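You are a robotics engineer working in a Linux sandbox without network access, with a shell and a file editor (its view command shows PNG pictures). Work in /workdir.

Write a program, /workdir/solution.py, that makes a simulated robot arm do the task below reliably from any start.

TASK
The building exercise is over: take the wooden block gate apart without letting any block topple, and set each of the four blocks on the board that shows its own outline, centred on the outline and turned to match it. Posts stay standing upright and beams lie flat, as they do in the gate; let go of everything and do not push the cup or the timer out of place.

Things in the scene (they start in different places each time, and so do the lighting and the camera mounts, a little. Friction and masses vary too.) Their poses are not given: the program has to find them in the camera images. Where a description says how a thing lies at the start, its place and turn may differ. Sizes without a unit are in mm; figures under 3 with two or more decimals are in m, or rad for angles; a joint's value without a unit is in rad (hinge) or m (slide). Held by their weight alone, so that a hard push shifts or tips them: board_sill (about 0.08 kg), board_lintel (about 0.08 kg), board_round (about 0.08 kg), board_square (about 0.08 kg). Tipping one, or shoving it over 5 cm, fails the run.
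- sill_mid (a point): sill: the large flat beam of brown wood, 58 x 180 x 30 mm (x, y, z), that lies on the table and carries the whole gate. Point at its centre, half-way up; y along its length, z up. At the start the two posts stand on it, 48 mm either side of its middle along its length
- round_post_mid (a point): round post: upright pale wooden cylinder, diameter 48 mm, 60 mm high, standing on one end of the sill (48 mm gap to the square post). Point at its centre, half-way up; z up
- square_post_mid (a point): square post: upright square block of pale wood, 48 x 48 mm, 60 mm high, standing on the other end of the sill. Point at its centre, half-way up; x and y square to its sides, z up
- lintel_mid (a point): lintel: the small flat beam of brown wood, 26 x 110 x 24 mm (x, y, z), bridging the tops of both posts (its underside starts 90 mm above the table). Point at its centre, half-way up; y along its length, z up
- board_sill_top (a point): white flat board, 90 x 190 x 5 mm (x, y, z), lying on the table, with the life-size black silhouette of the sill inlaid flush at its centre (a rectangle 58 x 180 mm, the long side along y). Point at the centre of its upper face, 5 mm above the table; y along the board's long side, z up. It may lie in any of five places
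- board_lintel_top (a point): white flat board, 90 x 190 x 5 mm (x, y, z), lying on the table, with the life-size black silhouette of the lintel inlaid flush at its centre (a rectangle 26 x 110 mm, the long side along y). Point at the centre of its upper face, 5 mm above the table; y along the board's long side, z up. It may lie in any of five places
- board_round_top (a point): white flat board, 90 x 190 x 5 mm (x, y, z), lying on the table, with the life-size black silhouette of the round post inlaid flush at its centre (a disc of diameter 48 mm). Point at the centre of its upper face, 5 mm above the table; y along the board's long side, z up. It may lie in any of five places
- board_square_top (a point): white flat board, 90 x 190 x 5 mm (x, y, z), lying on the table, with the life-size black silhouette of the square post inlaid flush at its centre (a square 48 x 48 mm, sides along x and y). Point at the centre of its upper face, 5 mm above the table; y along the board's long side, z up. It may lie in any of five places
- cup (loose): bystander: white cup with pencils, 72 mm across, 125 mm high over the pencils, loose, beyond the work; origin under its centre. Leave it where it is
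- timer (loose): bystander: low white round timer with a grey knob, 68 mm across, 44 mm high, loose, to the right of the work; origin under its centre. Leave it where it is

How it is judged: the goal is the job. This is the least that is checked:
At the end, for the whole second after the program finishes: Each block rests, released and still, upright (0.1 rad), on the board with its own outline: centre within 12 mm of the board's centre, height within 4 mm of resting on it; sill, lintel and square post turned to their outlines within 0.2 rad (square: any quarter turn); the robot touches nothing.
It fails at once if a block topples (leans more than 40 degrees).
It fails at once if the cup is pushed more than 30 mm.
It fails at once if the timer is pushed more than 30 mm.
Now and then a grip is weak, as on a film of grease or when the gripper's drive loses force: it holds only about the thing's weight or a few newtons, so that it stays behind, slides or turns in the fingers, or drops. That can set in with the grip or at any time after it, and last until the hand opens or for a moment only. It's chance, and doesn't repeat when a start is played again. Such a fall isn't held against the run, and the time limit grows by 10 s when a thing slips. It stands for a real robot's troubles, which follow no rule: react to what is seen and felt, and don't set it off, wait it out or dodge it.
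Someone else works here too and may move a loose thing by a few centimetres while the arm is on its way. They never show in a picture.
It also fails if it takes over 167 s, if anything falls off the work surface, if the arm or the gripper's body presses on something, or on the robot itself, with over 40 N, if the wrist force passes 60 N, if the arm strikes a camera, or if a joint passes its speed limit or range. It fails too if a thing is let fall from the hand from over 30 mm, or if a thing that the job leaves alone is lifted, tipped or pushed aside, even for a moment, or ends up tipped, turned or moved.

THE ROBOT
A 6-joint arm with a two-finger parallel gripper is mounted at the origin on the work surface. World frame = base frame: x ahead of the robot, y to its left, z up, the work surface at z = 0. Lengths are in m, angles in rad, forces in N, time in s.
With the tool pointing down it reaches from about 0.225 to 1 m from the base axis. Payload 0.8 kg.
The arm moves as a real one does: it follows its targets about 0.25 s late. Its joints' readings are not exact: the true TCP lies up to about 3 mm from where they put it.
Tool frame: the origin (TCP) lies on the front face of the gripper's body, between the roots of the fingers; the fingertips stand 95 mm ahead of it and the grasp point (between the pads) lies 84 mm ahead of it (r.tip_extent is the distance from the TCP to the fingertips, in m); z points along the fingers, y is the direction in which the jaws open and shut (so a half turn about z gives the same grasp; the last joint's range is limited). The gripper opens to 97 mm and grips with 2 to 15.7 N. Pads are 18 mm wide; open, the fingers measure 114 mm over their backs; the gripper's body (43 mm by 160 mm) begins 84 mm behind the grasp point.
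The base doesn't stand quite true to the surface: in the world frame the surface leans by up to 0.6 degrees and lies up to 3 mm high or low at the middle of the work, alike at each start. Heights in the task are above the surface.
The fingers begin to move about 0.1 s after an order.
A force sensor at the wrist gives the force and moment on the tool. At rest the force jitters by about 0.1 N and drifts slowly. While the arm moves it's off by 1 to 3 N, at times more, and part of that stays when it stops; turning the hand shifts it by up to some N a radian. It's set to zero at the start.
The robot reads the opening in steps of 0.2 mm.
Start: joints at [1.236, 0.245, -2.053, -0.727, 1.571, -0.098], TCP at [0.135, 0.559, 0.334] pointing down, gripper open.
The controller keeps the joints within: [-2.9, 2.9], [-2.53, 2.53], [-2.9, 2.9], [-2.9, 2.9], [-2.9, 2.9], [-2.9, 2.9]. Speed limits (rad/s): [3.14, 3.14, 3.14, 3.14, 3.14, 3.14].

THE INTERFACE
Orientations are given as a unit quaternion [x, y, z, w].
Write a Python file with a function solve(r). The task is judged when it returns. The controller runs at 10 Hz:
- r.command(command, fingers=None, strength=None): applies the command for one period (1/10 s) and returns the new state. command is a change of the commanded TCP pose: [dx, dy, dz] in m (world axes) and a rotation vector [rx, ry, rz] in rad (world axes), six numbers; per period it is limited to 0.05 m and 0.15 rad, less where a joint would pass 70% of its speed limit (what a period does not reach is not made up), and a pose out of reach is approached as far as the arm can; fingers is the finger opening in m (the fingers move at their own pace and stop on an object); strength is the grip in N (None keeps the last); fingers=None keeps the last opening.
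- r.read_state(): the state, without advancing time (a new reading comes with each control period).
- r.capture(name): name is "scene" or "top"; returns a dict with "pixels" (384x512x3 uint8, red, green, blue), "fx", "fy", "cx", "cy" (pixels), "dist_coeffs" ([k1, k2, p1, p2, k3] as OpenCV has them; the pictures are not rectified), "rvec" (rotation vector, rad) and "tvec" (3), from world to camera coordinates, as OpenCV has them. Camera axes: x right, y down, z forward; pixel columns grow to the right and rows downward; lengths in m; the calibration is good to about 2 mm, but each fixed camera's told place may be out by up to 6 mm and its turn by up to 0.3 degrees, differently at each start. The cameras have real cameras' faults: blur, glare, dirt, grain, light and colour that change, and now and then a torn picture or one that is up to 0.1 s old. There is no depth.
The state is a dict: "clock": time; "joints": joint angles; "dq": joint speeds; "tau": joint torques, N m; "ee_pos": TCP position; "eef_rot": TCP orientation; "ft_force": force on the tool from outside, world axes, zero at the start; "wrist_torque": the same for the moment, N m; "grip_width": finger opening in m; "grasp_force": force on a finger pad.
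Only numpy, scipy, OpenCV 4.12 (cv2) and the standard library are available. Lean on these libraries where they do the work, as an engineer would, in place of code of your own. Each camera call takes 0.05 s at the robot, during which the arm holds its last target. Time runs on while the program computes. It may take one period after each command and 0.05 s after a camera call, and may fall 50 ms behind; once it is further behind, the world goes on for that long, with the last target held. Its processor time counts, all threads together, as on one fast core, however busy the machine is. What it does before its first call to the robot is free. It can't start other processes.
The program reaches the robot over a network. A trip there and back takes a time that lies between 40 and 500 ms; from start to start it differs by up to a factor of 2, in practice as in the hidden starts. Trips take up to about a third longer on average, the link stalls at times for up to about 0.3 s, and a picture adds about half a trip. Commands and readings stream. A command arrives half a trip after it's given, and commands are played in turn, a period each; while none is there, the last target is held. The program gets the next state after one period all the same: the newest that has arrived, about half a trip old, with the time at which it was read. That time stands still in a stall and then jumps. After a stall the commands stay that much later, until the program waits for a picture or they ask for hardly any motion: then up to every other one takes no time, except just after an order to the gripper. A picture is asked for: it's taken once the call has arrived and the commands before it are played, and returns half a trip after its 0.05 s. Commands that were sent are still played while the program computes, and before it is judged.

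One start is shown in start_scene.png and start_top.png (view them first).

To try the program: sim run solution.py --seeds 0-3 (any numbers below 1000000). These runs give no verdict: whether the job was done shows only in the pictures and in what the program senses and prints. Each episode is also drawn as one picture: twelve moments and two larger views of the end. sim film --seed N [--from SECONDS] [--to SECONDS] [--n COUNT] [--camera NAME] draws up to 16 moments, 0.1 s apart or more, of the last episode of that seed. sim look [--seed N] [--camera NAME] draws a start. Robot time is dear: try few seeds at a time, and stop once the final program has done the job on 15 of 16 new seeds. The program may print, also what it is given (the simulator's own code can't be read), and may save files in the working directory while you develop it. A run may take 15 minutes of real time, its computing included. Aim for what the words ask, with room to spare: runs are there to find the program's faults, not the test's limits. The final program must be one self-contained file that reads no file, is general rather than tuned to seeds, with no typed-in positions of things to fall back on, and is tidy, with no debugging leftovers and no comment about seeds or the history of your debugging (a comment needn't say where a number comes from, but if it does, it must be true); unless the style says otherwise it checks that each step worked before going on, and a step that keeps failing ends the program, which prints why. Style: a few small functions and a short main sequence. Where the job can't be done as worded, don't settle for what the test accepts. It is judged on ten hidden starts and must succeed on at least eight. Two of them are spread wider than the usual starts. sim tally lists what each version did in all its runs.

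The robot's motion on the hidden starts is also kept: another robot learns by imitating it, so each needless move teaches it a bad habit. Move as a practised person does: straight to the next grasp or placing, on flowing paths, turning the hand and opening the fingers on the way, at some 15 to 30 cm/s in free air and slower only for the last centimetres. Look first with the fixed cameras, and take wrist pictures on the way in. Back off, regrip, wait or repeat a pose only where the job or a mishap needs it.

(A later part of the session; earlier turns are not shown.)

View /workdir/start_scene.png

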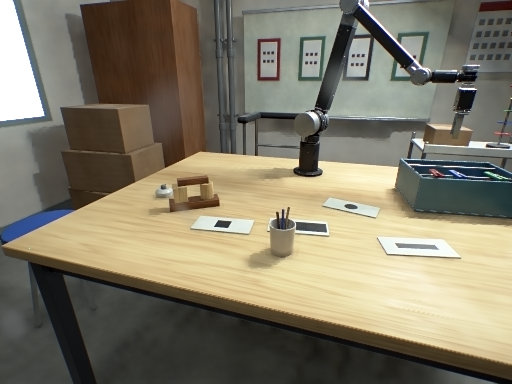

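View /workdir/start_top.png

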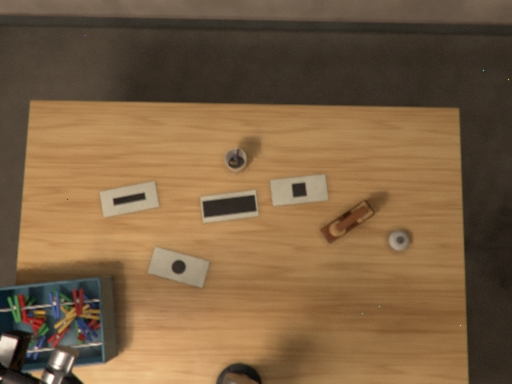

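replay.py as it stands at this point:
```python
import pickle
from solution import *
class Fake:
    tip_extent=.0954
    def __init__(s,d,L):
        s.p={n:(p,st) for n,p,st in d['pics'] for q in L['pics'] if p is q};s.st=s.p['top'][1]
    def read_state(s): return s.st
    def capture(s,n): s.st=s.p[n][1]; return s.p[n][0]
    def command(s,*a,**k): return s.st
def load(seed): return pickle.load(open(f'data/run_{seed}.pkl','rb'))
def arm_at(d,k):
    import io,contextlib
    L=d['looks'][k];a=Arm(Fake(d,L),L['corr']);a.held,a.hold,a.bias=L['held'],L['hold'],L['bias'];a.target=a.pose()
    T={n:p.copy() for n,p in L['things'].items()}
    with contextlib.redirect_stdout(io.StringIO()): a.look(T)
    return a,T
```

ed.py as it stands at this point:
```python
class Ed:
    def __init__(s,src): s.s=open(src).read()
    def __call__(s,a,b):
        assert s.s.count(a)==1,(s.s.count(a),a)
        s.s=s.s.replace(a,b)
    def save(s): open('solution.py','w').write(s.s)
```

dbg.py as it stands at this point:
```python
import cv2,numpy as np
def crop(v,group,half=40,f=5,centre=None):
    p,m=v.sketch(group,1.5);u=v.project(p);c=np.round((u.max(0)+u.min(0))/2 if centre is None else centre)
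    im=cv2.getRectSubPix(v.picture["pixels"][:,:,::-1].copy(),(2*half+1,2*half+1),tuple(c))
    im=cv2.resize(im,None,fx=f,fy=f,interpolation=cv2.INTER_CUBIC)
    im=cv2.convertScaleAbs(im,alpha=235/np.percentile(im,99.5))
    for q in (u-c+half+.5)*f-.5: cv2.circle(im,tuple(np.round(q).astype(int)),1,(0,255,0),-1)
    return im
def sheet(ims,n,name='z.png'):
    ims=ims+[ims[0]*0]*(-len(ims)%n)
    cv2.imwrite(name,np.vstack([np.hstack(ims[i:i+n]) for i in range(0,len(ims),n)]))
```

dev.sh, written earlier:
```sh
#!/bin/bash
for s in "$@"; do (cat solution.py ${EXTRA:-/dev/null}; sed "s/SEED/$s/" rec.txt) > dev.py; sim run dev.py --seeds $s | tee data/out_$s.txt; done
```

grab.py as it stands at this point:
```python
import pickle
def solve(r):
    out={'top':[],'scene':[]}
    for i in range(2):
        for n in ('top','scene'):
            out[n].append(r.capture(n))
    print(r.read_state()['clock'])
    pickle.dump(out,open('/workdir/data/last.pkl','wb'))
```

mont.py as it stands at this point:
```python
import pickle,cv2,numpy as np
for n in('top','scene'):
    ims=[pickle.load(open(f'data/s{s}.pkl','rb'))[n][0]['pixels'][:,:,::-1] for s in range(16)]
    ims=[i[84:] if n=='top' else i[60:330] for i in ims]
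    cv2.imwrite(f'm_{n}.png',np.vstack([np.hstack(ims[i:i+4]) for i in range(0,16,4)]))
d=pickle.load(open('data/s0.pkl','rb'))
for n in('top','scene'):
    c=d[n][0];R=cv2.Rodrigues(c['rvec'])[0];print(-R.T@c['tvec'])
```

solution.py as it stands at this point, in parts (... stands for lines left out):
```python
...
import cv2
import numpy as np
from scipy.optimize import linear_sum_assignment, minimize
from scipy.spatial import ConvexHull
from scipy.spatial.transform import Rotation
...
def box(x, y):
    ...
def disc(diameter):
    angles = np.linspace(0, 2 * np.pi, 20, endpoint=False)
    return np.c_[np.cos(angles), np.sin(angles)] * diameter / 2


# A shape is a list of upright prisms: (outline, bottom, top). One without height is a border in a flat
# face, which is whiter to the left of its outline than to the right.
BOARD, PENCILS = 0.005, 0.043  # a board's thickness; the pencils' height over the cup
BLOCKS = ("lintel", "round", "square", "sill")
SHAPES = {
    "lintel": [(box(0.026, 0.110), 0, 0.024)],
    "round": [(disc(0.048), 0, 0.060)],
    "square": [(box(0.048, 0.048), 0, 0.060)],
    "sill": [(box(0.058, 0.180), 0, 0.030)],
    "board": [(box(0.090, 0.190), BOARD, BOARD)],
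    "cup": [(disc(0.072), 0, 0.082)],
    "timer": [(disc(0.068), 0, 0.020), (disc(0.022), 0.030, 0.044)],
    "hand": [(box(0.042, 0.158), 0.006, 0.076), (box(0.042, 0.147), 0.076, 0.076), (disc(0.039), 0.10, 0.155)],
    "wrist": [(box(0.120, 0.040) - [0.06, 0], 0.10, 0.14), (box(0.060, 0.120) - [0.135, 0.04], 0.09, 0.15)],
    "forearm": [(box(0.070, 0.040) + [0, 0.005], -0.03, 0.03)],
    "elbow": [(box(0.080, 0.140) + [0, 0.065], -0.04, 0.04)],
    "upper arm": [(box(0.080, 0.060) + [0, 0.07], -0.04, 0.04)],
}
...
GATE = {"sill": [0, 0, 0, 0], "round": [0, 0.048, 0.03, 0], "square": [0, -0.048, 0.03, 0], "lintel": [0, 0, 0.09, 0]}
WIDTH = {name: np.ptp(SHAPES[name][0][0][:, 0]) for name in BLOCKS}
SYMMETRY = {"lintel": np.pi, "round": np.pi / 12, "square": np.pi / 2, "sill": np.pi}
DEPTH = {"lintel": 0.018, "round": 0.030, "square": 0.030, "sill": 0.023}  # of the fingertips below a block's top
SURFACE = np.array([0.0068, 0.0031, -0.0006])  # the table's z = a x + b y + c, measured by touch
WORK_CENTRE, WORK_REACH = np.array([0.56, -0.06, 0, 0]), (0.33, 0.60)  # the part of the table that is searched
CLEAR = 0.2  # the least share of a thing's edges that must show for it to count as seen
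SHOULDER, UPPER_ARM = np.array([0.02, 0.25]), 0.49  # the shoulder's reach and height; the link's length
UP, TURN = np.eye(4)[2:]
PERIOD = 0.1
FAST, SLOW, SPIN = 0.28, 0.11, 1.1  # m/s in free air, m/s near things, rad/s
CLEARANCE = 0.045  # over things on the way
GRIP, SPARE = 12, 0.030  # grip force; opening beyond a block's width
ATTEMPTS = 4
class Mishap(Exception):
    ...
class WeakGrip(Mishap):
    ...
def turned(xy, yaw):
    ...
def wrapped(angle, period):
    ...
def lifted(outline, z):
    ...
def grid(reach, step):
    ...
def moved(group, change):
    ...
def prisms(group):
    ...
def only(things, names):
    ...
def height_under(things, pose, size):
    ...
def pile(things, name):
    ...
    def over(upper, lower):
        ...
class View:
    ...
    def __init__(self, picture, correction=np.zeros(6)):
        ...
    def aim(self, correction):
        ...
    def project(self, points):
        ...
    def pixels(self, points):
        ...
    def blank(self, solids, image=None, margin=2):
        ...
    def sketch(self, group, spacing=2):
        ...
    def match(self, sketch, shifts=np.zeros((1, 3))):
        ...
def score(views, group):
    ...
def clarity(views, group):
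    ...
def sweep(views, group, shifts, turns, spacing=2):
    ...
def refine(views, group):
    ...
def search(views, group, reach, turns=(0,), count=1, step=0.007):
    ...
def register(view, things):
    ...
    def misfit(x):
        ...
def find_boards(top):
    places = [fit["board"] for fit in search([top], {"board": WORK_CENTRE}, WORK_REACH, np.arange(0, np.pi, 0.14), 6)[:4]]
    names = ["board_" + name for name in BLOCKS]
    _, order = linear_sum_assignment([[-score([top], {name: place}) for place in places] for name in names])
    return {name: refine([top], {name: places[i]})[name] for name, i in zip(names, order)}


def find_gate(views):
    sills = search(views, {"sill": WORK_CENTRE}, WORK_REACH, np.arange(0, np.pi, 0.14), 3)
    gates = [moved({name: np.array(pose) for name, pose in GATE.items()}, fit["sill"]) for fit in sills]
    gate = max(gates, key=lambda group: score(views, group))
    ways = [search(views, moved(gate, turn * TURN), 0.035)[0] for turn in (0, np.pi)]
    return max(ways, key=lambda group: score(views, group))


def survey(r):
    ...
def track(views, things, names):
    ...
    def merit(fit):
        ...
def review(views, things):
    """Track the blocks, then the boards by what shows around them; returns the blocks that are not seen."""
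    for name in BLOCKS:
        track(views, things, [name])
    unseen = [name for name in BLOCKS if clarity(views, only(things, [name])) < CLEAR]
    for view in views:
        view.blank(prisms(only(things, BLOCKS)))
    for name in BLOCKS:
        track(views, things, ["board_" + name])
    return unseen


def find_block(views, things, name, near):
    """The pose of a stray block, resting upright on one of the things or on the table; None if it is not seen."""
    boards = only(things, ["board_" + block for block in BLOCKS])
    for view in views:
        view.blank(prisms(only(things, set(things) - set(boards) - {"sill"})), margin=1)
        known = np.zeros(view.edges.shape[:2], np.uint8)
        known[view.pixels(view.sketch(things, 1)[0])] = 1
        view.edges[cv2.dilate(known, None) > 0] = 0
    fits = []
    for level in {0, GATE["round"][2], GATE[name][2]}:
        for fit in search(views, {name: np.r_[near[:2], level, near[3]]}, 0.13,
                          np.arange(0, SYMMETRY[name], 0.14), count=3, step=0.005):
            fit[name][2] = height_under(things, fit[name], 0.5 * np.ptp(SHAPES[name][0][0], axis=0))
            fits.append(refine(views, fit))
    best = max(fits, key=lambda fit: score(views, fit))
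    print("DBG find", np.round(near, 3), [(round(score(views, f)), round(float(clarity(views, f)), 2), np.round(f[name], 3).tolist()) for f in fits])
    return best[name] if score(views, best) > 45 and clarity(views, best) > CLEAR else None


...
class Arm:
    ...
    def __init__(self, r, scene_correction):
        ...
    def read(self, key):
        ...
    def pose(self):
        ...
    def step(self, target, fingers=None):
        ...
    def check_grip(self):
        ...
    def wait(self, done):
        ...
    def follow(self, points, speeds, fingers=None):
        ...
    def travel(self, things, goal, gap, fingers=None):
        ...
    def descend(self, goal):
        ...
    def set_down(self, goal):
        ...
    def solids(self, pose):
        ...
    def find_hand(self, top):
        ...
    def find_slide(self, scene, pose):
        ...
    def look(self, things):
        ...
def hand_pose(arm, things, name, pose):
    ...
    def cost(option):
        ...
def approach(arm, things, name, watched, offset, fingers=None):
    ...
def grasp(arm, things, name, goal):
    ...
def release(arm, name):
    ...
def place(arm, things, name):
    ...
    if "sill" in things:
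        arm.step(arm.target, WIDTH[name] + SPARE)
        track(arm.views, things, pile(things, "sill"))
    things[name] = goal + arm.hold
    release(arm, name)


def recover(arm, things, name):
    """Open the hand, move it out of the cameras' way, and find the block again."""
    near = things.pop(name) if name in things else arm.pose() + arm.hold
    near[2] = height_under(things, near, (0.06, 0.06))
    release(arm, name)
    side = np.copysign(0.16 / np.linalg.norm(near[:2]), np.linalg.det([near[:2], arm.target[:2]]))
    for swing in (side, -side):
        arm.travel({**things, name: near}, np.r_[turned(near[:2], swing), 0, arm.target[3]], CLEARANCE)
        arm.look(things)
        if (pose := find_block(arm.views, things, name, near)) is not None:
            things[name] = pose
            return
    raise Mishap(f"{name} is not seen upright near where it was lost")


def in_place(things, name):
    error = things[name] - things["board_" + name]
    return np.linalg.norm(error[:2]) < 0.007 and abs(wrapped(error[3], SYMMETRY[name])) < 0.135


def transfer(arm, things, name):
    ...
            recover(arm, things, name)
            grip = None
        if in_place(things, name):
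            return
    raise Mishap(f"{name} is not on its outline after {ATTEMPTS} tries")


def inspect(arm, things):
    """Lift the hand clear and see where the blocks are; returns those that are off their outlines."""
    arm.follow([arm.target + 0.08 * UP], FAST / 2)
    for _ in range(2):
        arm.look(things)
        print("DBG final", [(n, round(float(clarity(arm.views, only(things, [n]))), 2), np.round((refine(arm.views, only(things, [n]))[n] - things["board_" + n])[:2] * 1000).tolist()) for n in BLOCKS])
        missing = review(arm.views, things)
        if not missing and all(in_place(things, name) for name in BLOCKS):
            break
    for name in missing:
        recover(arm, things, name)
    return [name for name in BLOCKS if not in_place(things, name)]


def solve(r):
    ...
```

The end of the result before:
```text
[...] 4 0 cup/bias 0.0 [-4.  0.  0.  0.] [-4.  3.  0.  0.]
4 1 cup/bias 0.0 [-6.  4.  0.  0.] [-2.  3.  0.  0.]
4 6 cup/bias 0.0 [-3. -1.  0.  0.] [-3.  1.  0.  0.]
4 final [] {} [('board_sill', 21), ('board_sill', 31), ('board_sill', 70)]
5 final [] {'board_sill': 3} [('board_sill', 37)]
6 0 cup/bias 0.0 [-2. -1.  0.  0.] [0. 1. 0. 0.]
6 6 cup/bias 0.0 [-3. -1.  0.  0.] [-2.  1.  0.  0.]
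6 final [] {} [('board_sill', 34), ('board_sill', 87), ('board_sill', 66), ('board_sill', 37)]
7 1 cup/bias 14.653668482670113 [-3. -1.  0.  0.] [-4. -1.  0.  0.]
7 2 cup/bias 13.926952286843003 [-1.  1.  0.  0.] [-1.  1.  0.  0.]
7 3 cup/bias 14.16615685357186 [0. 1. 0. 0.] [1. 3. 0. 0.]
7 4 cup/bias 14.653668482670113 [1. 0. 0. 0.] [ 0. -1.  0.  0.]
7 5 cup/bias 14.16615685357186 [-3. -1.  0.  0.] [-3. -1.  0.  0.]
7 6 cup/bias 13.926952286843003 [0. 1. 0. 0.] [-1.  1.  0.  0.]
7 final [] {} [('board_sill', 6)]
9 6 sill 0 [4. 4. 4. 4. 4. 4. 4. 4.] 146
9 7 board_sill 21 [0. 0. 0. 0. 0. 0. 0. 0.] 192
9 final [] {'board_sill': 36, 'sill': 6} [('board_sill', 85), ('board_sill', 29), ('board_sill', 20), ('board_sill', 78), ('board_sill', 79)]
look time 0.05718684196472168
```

```bash
cd /workdir; cat > t10.py <<'E'
from replay import *
import solution
solution.print=lambda *a,**k:None
np.set_printoptions(precision=0,suppress=True,linewidth=220)
runs={s:load(s) for s in (0,1,2,3,4,5,6,7,9)}
V=[[(View(L['pics'][0]),L['pose']-L['bias'],L['bias']) for L in r['looks']] for r in runs.values()]
g=grid(.022,.0007)
def test(shape):
    SHAPES['t']=shape;res=[];sc=[]
    for v in V:
        B=[];M=[]
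        for x,p,b in v:
            s,c=sweep([x],{'t':p},g,[0]);B+=list(c[s.argmax(),:2]*1e3);sc.append(s.max())
            M+=[[1,0,p[0],-p[1]],[0,1,p[1],p[0]]]
        M=np.array(M);res+=list(B-M@np.linalg.lstsq(M,B,rcond=None)[0])
    return np.round([np.std(res),np.abs(res).max(),np.mean(sc),np.min(sc)],2).tolist()
body=(box(.042,.158),.006,.076);cap=(disc(.039),.1,.155)
print(test([body,cap]),test([body,cap,(box(.042,.147),.076,.076)]),test([body,cap,(box(.042,.147),.075,.076)]),test([body,cap,(box(.040,.147),.075,.076)]))
for s,d in runs.items():
    d['looks'][-1]['things'].pop('pencils',None)
    for shape,m in (('board',1),('board',2),('board_sill',2)):
        a,T=arm_at(d,-1)
        for v in a.views: v.blank(prisms(only(T,BLOCKS)),margin=m)
        G={shape:T['board_sill']};sc,c=sweep(a.views,G,grid(.06,.002),np.arange(-6,7)*.05)
        b=sc.argmax();far=np.linalg.norm((c-c[b])[:,:2],axis=1)>.012
        print(s,shape,m,round(score(a.views,G)),round(sc[b]),c[b]*1e3,'| 2nd',round(sc[far].max()),c[far][sc[far].argmax()]*1e3)
E
OMP_NUM_THREADS=1 python3 t10.py
```

```text
[0.75, 2.54, 148.67, 95.74] [0.68, 2.98, 227.19, 68.9] [0.54, 2.2, 196.24, 130.45] [0.51, 1.48, 209.18, 131.88]
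0 board 1 100 100 [0. 0. 0. 0.] | 2nd 67 [  2. -12.   0.   0.]
0 board 2 70 70 [0. 0. 0. 0.] | 2nd 51 [  2. -12.   0.   0.]
0 board_sill 2 70 70 [0. 0. 0. 0.] | 2nd 64 [  48.   60.    0. -100.]
1 board 1 54 57 [ 0. -6.  0.  0.] | 2nd 40 [50. 32.  0.  0.]
1 board 2 57 58 [ 0. -2.  0.  0.] | 2nd 39 [ 60.   0.   0. 150.]
1 board_sill 2 57 74 [ 50.  60.   0. -50.] | 2nd 68 [ 50.  46.   0. -50.]
2 board 1 129 142 [2. 2. 0. 0.] | 2nd 101 [-10. -48.   0.   0.]
2 board 2 88 122 [2. 2. 0. 0.] | 2nd 94 [ -8. -46.   0.   0.]
2 board_sill 2 88 122 [2. 2. 0. 0.] | 2nd 100 [ -4. -28.   0.   0.]
3 board 1 38 47 [2. 4. 0. 0.] | 2nd 40 [ 32. -60.   0. 100.]
3 board 2 13 39 [ 32. -60.   0. 100.] | 2nd 39 [ 48.   2.   0. 300.]
3 board_sill 2 13 66 [ 32. -58.   0. 150.] | 2nd 63 [ 34. -46.   0. 100.]
4 board 1 103 109 [ 0. -2.  0.  0.] | 2nd 82 [ 4. 22.  0.  0.]
4 board 2 83 90 [ 0. -4.  0.  0.] | 2nd 72 [2. 8. 0. 0.]
4 board_sill 2 83 91 [ 36.  -6.   0. 100.] | 2nd 91 [ 34. -60.   0. 150.]
5 board 1 88 90 [2. 0. 0. 0.] | 2nd 75 [ 4. 12.  0.  0.]
5 board 2 49 66 [ 2. -4.  0.  0.] | 2nd 57 [4. 8. 0. 0.]
5 board_sill 2 49 66 [ 2. -4.  0.  0.] | 2nd 61 [30. -6.  0.  0.]
6 board 1 96 102 [ 0. -2.  0.  0.] | 2nd 87 [ -2. -38.   0.   0.]
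6 board 2 84 84 [0. 0. 0. 0.] | 2nd 77 [ -4. -52.   0.  50.]
6 board_sill 2 84 84 [0. 0. 0. 0.] | 2nd 82 [ -4. -52.   0.  50.]
7 board 1 113 125 [2. 2. 0. 0.] | 2nd 82 [  14.    4.    0. -150.]
7 board 2 65 70 [0. 4. 0. 0.] | 2nd 50 [  16.    6.    0. -150.]
7 board_sill 2 65 70 [0. 4. 0. 0.] | 2nd 65 [  54.   56.    0. -200.]
9 board 1 -127 54 [  38.   58.    0. -300.] | 2nd 53 [ 60.  60.   0. 200.]
9 board 2 -37 53 [  38.   56.    0. -300.] | 2nd 48 [  36.   42.    0. -300.]
9 board_sill 2 -37 66 [  30.   16.    0. -200.] | 2nd 64 [  28.   -6.    0. -150.]
```

```bash
cd /workdir; cp solution.py v4.py; cat > edit4.py <<'E'
from ed import Ed
rep=Ed('v4.py')
rep('(box(0.042, 0.147), 0.076, 0.076)','(box(0.040, 0.147), 0.075, 0.076)')
rep('''        view.blank(prisms(only(things, BLOCKS)))
    for name in BLOCKS:
        track(views, things, ["board_" + name])
''','''        view.blank(prisms(only(things, BLOCKS)), margin=1)
    for name in BOARDS:
        rim = {"board": things[name]}
        track(views, rim, ["board"])
        things[name] = rim["board"]
''')
rep('''SHAPES = {\n''','''BOARDS = ["board_" + name for name in BLOCKS]\nSHAPES = {\n''')
rep('''    names = ["board_" + name for name in BLOCKS]\n''','')
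rep('for place in places] for name in names])','for place in places] for name in BOARDS])')
rep('zip(names, order)','zip(BOARDS, order)')
rep('''    boards = only(things, ["board_" + block for block in BLOCKS])\n''','')
rep('set(things) - set(boards) - {"sill"}','set(things) - {*BOARDS, "sill"}')
s=rep.s
rep(s[s.index('def recover('):s.index('def in_place')],'''def withdraw(arm, things, spot):
    """Swing the hand aside, staying over the work, so that the top camera can see a spot."""
    bearing, now = np.arctan2(spot[1], spot[0]), np.arctan2(arm.target[1], arm.target[0])
    swing = min(np.array([-0.22, 0.22]) / np.linalg.norm(spot[:2]),
                key=lambda angle: abs(bearing + angle - 0.9 * now) + 10 * max(abs(bearing + angle), 0.6))
    arm.travel(things, np.r_[turned(spot[:2], swing), 0, arm.target[3] + bearing + swing - now], CLEARANCE)


def recover(arm, things, name):
    """Open the hand, move it out of the way, and find the block again."""
    near = things.pop(name) if name in things else arm.pose() + arm.hold
    near[2] = height_under(things, near, (0.06, 0.06))
    release(arm, name)
    withdraw(arm, {**things, name: near}, near)
    for reach in (0.11, 0.2):
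        arm.look(things)
        if (pose := find_block(arm.views, things, name, near, reach)) is not None:
            things[name] = pose
            return
    raise Mishap(f"{name} is not seen upright near where it was lost")


''')
rep('def find_block(views, things, name, near):','def find_block(views, things, name, near, reach):')
rep('near[3]]}, 0.13,','near[3]]}, reach,')
rep('''def inspect(arm, things):
    """Lift the hand clear and see''','''def inspect(arm, things):
    """Withdraw the hand and see''')
rep('''    arm.follow([arm.target + 0.08 * UP], FAST / 2)\n''','''    withdraw(arm, things, arm.target)\n''')
rep.save()
E
python3 edit4.py
cat > inject.txt <<'E'


_step = Arm.step
_plan = dict(PLAN)
_count = {}
def step(self, target, fingers=None):
    n = self.held
    if n in _plan:
        _count[n] = _count.get(n, 0) + 1
        if _count[n] == _plan[n]:
            fingers = WIDTH[n] + 0.003; print('INJECT drop', n, round(self.read('clock'), 1))
        if _count[n] == _plan[n] + 3:
            fingers = 0; del _plan[n]
    _step(self, target, fingers)
Arm.step = step
E
sed 's/PLAN/lintel=16, round=12, square=3, sill=12/' inject.txt > inj1.txt
./dev.sh 9 | grep -v 'look\|grip \|touch'; cp data/run_9.pkl data/run_9b.pkl; EXTRA=inj1.txt ./dev.sh 10
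```

```text
seed 9: ran (46.53 s, 1.7 s of it while the program computed)
  peaks (forces smoothed over 0.04 s; joint_speed as a share of its limit): {'wrist_N': 8.51, 'joint_speed': 0.51}; upsets: ['board_sill was moved 22 mm at 37.3 s']
  printed:
    DBG survey [1.2100e+00 2.9000e-01 8.1000e-01 3.0815e+02 2.3637e+02]
    DBG slide 0 42 42
    DBG slide 1 70 70
    DBG slide 10 50 49
    DBG slide 2 184 184
    DBG track ['board_sill'] [(-150, [0.0, 0.0, 0.0, 0.0]), (166, [-14.0, -11.0, 0.0, -26.0]), (199, [-18.0, -11.0, 0.0, 10.0])] 2
    DBG slide 2 185 185
    DBG final [('lintel', 0.92, [0.0, 1.0]), ('round', 0.83, [0.0, 0.0]), ('square', 0.73, [0.0, -2.0]), ('sill', 0.97, [-1.0, -3.0])]
    All four blocks are seen on their outlines.
seed 9 drawn, picture: /workdir/pics/film_32_9.png
1 run
seed 10: stopped at 16.10 s: the force at the wrist passed 60 N (16.1 s, 1.34 s of it while the program computed)
  peaks (forces smoothed over 0.04 s; joint_speed as a share of its limit): {'wrist_N': 60.34, 'joint_speed': 0.28}
  printed:
    DBG survey [  1.27   0.49   0.37 329.99 307.17]
    DBG look 3.5 [0.374 0.491 0.224 1.737] 270 [-0.7  2.8]
    DBG track ['lintel'] [(22, [0.0, 0.0, 0.0, 0.0]), (36, [2.0, -11.0, 0.0, -94.0]), (61, [29.0, -18.0, 0.0, -126.0])] 2
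    DBG look 5.5 [0.402 0.473 0.224 1.611] 285 [-0.7  2.8]
    DBG grip 7.1 0.0143 0.0
    lintel: the fingers did not close on it
    DBG look 10.3 [0.541 0.304 0.145 1.256] 196 [-0.7  3.5]
    DBG find [0.402 0.473 0.09  3.182] [(101, 0.54, [0.399, 0.606, 0.0, 3.266]), (86, 0.48, [0.45, 0.456, 0.0, 6.262]), (73, 0.61, [0.299, 0.403, 0.0, 4.842]), (73, 0.65, [0.298, 0.403, 0.0, 4.862]), (45, 0.38, [0.33, 0.568, 0.0, 3.38]), (13, 0.18, [0.325, 0.505, 0.0, 3.192]), (77, 0.34, [0.468, 0.6, 0.0, 3.284]), (77, 0.61, [0.288, 0.44, 0.0, 4.826]), (67, 0.53, [0.404, 0.543, 0.03, 6.272])]
    DBG look 13.5 [0.399 0.606 0.134 1.695] 255 [-0.7  2.8]
    DBG track ['lintel'] [(47, [0.0, 0.0, 0.0, 0.0]), (67, [-14.0, -4.0, 0.0, 26.0]), (88, [-23.0, 54.0, 0.0, -104.0])] 2
    DBG look 15.4 [0.376 0.661 0.134 1.591] 159 [0.7 4.2]
seed 10 drawn, picture: /workdir/pics/film_33_10.png
1 run
```

```bash
cd /workdir; cat > grab.py <<'E'
import pickle
def solve(r):
    pickle.dump({n:[r.capture(n)] for n in ('top','scene')},open('/workdir/data/last.pkl','wb'))
E
for s in $(seq 16 63); do sim run grab.py --seeds $s >/dev/null; mv data/last.pkl data/s$s.pkl; done
cp solution.py v5.py; cat > edit5.py <<'E'
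from ed import Ed
rep=Ed('v5.py');s=rep.s
rep(s[s.index('def find_gate('):s.index('    ways = ')],'''def brown_spots(top, count):
    """The places that are most clearly redder than the table around them."""
    image = np.log(cv2.GaussianBlur(np.float32(top.picture["pixels"]), (0, 0), 1.5) + 5)
    red = cv2.convertScaleAbs(image[:, :, 0] - image[:, :, 1], alpha=150, beta=120)
    places = grid(WORK_REACH, 0.007) + [*WORK_CENTRE[:2], 0.06]
    table = np.maximum(cv2.medianBlur(red, 61), np.median(red[top.pixels(places)]) - 15)
    redness = cv2.GaussianBlur(np.minimum(red - table, 25), (0, 0), 5)[top.pixels(places)]
    for _ in range(count):
        place = places[redness.argmax()]
        redness[np.linalg.norm(places - place, axis=1) < 0.08] = -np.inf
        yield np.r_[place[:2], 0, 0]


def find_gate(views):
    model = {name: np.array(pose) for name, pose in GATE.items()}
    gates = [search(views, moved(model, spot), 0.1, np.arange(0, np.pi, 0.14))[0] for spot in brown_spots(views[0], 3)]
    gate = max(gates, key=lambda group: score(views, group))
''')
rep.save()
E
python3 edit5.py; cat > sv.py <<'E'
import pickle,time,sys,solution
from solution import *
from dbg import *
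np.set_printoptions(precision=2,suppress=True,linewidth=200)
solution.print=lambda *a:print(a[1],end=' ')
ims=[];W={}
class R:
    def capture(s,n): return d[n][0]
for s in range(64):
    d=pickle.load(open(f'data/s{s}.pkl','rb'));t=time.time();print(s,end=' ')
    try: T=survey(R())[0]
    except Mishap as m: print(m);continue
    t=time.time()-t;v=View(d['top'][0]);W[s]=T
    print(round(t,2),T['sill'][:2],np.array([np.linalg.norm((p-T['sill'])[:2]) for p in brown_spots(v,3)]),T['cup'][:2],T['timer'][:2],'board margin',round(min(score([v],{n:T[n]})-score([v],{m:T[n]}) for n in BOARDS for m in BOARDS if m!=n)))
    ims.append(crop(v,only(T,GATE),34,3))
sheet(ims,8);pickle.dump(W,open('data/W.pkl','wb'))
E
OMP_NUM_THREADS=1 python3 sv.py
```

View /workdir/z.png

```text
0 [  1.38   0.33   0.26 223.05 208.76] 0.79 [0.31 0.56] [0.8  0.72 0.07] [0.74 0.04] [ 0.49 -0.52] board margin 20
1 [  1.33   0.75   0.71 419.62 362.89] 0.69 [ 0.59 -0.05] [0.01 0.66 0.08] [ 0.78 -0.04] [ 0.39 -0.46] board margin 15
2 [  1.25   0.48   0.91 527.15 455.67] 0.67 [0.53 0.35] [0.02 0.08 0.57] [ 0.73 -0.02] [ 0.46 -0.45] board margin 16
3 [  1.27   0.63   1.01 533.67 493.6 ] 0.65 [ 0.52 -0.33] [0.87 0.36 0.01] [ 0.77 -0.04] [ 0.45 -0.46] board margin 20
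4 [  1.29   0.73   0.87 485.16 406.24] 0.67 [0.43 0.33] [0.01 0.25 0.09] [0.76 0.03] [ 0.47 -0.46] board margin 17
5 [  1.38   0.8    0.82 531.8  498.55] 0.66 [ 0.59 -0.15] [0.01 0.74 0.08] [ 0.68 -0.01] [ 0.53 -0.51] board margin 18
6 [  1.18   0.55   0.9  512.74 373.28] 0.67 [ 0.65 -0.2 ] [0.81 0.01 0.49] [0.79 0.09] [ 0.46 -0.51] board margin 16
7 [  1.34   0.79   0.86 465.54 383.7 ] 0.67 [ 0.56 -0.09] [0.01 0.67 0.08] [0.76 0.01] [ 0.47 -0.49] board margin 16
8 [  1.26   0.66   0.77 426.83 347.35] 0.67 [ 0.63 -0.21] [0.02 0.81 0.09] [ 0.78 -0.02] [ 0.39 -0.5 ] board margin 16
9 [  1.21   0.3    0.81 307.81 234.22] 0.67 [0.48 0.06] [0.02 0.34 0.3 ] [ 0.73 -0.04] [ 0.45 -0.49] board margin 17
10 [  1.27   0.72   0.73 381.53 327.72] 0.65 [ 0.48 -0.13] [0.   0.68 0.67] [ 0.75 -0.07] [ 0.5  -0.48] board margin 21
11 [  1.3    0.68   0.92 573.41 477.71] 0.66 [0.44 0.17] [0.94 0.4  0.  ] [ 0.74 -0.  ] [ 0.46 -0.48] board margin 20
12 [  1.38   0.72   0.78 445.52 379.27] 0.66 [0.51 0.1 ] [0.   0.49 0.08] [0.79 0.02] [ 0.49 -0.52] board margin 17
13 [  1.19   0.44   0.84 427.98 368.03] 0.64 [ 0.6  -0.32] [0.9  0.01 0.09] [0.73 0.06] [ 0.51 -0.46] board margin 22
14 [  1.34   0.56   0.51 294.41 252.97] 0.65 [ 0.48 -0.18] [0.73 0.01 0.33] [0.75 0.07] [ 0.49 -0.5 ] board margin 17
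15 [  1.4    0.62   0.83 385.05 339.12] 0.66 [ 0.56 -0.02] [0.02 0.62 0.27] [ 0.71 -0.04] [ 0.44 -0.48] board margin 18
16 [  1.28   0.59   0.75 369.66 313.99] 0.69 [0.6  0.06] [0.   0.55 0.08] [0.75 0.07] [ 0.47 -0.54] board margin 15
17 [  1.29   0.77   0.91 517.77 473.19] 0.69 [ 0.62 -0.04] [0.02 0.67 0.67] [ 0.72 -0.01] [ 0.45 -0.48] board margin 18
18 [  1.33   0.76   0.79 507.27 428.2 ] 0.68 [0.6  0.24] [0.01 0.45 0.08] [ 0.79 -0.01] [ 0.46 -0.53] board margin 15
19 [  1.32   0.57   0.86 469.2  414.5 ] 0.7 [ 0.55 -0.31] [0.87 0.01 0.08] [0.81 0.01] [ 0.48 -0.49] board margin 15
20 [  1.28   0.68   0.86 469.13 365.13] 0.71 [ 0.58 -0.06] [0.01 0.65 0.09] [ 0.81 -0.06] [ 0.45 -0.52] board margin 18
21 [  1.35   0.59   0.66 418.87 398.28] 0.72 [ 0.56 -0.2 ] [0.78 0.02 0.08] [0.89 0.05] [ 0.45 -0.55] board margin 20
22 [  1.32   0.63   0.89 513.66 468.37] 0.69 [ 0.56 -0.12] [0.02 0.7  0.27] [ 0.78 -0.05] [ 0.37 -0.58] board margin 16
23 [  1.34   0.45   0.91 442.04 405.76] 0.68 [ 0.5  -0.35] [0.88 0.09 0.39] [ 0.77 -0.06] [ 0.49 -0.5 ] board margin 21
24 [  1.39   0.74   0.84 587.12 500.28] 0.7 [0.53 0.31] [0.02 0.08 0.36] [ 0.74 -0.02] [ 0.51 -0.5 ] board margin 16
25 [  1.19   0.65   0.74 469.37 393.17] 0.72 [0.6 0.2] [0.01 0.47 0.38] [ 0.71 -0.01] [ 0.54 -0.52] board margin 20
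26 [  1.33   0.57   0.95 617.18 514.21] 0.7 [0.54 0.29] [0.01 0.37 0.09] [0.8  0.02] [ 0.43 -0.53] board margin 15
27 [  1.35   0.62   0.88 477.75 431.66] 0.69 [ 0.45 -0.15] [0.01 0.68 0.08] [ 0.78 -0.08] [ 0.53 -0.5 ] board margin 18
28 [  1.33   0.72   0.91 598.31 557.42] 0.68 [0.42 0.27] [0.3  0.01 0.47] [0.75 0.11] [ 0.51 -0.5 ] board margin 23
29 [  1.34   0.78   0.57 391.63 313.49] 0.69 [ 0.51 -0.07] [0.   0.64 0.08] [ 0.75 -0.02] [ 0.49 -0.52] board margin 20
30 [  1.36   0.83   0.82 568.57 470.6 ] 0.71 [0.61 0.24] [0.01 0.45 0.08] [ 0.73 -0.02] [ 0.44 -0.46] board margin 18
31 [  1.19   0.53   0.78 383.15 300.06] 0.71 [ 0.51 -0.28] [0.01 0.83 0.08] [0.8  0.04] [ 0.52 -0.5 ] board margin 16
32 [  1.37   0.4    0.3  268.11 247.42] 0.72 [0.27 0.63] [0.11 0.97 1.43] [0.74 0.12] [ 0.5 -0.5] board margin 24
33 [  1.34   0.87   0.84 521.1  431.53] 0.71 [ 0.58 -0.  ] [0.   0.08 0.62] [0.75 0.03] [ 0.49 -0.47] board margin 23
34 [  1.33   0.73   0.91 581.51 509.48] 0.72 [0.45 0.18] [0.02 0.37 0.08] [ 0.76 -0.05] [ 0.39 -0.5 ] board margin 18
35 [  1.36   0.64   0.67 413.19 319.04] 0.7 [ 0.52 -0.18] [0.01 0.74 0.4 ] [0.78 0.08] [ 0.4  -0.51] board margin 19
36 [  1.37   0.76   0.93 577.28 478.17] 0.7 [0.42 0.27] [0.01 0.29 0.08] [0.75 0.04] [ 0.44 -0.53] board margin 23
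37 [  1.36   0.71   0.78 451.18 365.36] 0.67 [0.45 0.06] [0.07 0.35 0.03] [0.72 0.05] [ 0.43 -0.46] board margin 18
38 [  1.34   0.73   0.59 397.03 324.16] 0.67 [ 0.54 -0.33] [0.02 0.09 0.88] [0.75 0.05] [ 0.51 -0.52] board margin 19
39 [  1.39   0.35   0.73 373.92 319.06] 0.68 [ 0.56 -0.19] [0.76 0.52 0.09] [0.72 0.04] [ 0.49 -0.45] board margin 21
40 [  1.36   0.73   0.97 645.2  595.4 ] 0.67 [0.51 0.25] [0.01 0.08 0.36] [ 0.75 -0.07] [ 0.48 -0.52] board margin 20
41 [  1.37   0.32   0.31 235.53 235.93] 0.7 [0.3  0.52] [0.05 0.16 1.32] [0.74 0.03] [ 0.46 -0.48] board margin 25
42 [  1.35   0.66   0.97 616.92 552.56] 0.67 [0.6  0.06] [0.03 0.56 0.06] [ 0.73 -0.07] [ 0.47 -0.48] board margin 22
43 [  1.29   0.69   0.78 380.5  334.56] 0.65 [ 0.4  -0.24] [0.   0.77 0.58] [0.75 0.01] [ 0.5  -0.53] board margin 17
44 [  1.3    0.71   0.79 424.14 327.14] 0.65 [ 0.42 -0.3 ] [0.82 0.01 0.64] [0.78 0.04] [ 0.4  -0.45] board margin 18
45 [  0.54   0.62   0.51 323.25 252.17] 0.66 [ 0.41 -0.29] [0.01 0.81 0.09] [ 0.8  -0.01] [ 0.47 -0.55] board margin -22
46 [  1.27   0.61   0.86 581.42 447.87] 0.67 [0.58 0.29] [0.01 0.38 0.09] [ 0.77 -0.05] [ 0.45 -0.53] board margin 18
47 [  1.27   0.53   0.95 540.07 432.74] 0.66 [0.44 0.32] [0.02 0.08 0.27] [0.75 0.03] [ 0.51 -0.49] board margin 20
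48 [  1.34   0.83   0.66 539.63 507.51] 0.66 [0.55 0.12] [0.02 0.49 0.09] [0.81 0.03] [ 0.47 -0.49] board margin 22
49 [  1.3    0.58   0.76 527.96 462.84] 0.68 [0.64 0.28] [0.04 0.06 0.44] [0.74 0.02] [ 0.51 -0.46] board margin 18
50 [  1.33   0.67   0.83 461.21 371.69] 0.69 [ 0.52 -0.01] [0.01 0.58 0.75] [0.76 0.  ] [ 0.54 -0.49] board margin 16
51 [  1.32   0.73   0.78 516.84 422.93] 0.69 [0.44 0.17] [0.   0.08 0.4 ] [0.73 0.01] [ 0.44 -0.44] board margin 19
52 [  1.36   0.78   0.9  553.69 439.88] 0.69 [0.55 0.17] [0.   0.45 0.08] [ 0.79 -0.04] [ 0.48 -0.52] board margin 16
53 [  1.38   0.63   0.72 389.79 320.19] 0.66 [ 0.5  -0.14] [0.01 0.69 0.08] [0.7  0.03] [ 0.47 -0.46] board margin 20
54 [  1.33   0.8    0.89 530.12 429.52] 0.69 [ 0.52 -0.31] [0.01 0.85 0.09] [ 0.7  -0.05] [ 0.49 -0.5 ] board margin 17
55 [  1.32   0.73   0.8  555.79 425.97] 0.67 [0.54 0.18] [0.01 0.08 0.44] [ 0.77 -0.02] [ 0.39 -0.53] board margin 20
56 [  1.32   0.81   0.73 501.58 374.77] 0.66 [ 0.51 -0.1 ] [0.65 0.07 0.01] [0.76 0.01] [ 0.51 -0.5 ] board margin 19
57 [  1.39   0.84   0.75 486.69 415.26] 0.68 [0.35 0.34] [0.01 0.19 0.67] [ 0.78 -0.07] [ 0.47 -0.49] board margin 17
58 [  1.33   0.73   0.9  502.2  412.72] 0.66 [ 0.33 -0.32] [0.01 0.83 0.08] [0.79 0.04] [ 0.51 -0.54] board margin 18
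59 [  1.39   0.51   0.81 493.6  413.73] 0.7 [0.54 0.27] [0.37 0.02 0.99] [ 0.78 -0.04] [ 0.5  -0.51] board margin 21
60 [  1.38   0.8    0.83 546.34 483.67] 0.71 [0.6  0.01] [0.   0.6  0.08] [ 0.78 -0.02] [ 0.52 -0.47] board margin 19
61 [  1.31   0.69   0.82 511.28 445.05] 0.7 [0.62 0.13] [0.01 0.52 0.08] [ 0.77 -0.08] [ 0.46 -0.51] board margin 21
62 [  1.32   0.61   0.73 359.01 289.86] 0.69 [ 0.43 -0.36] [0.89 0.02 0.08] [0.73 0.04] [ 0.46 -0.48] board margin 19
63 [  1.3    0.72   0.66 396.18 347.77] 0.68 [ 0.33 -0.36] [0.01 0.86 0.09] [ 0.72 -0.09] [ 0.49 -0.5 ] board margin 17
```

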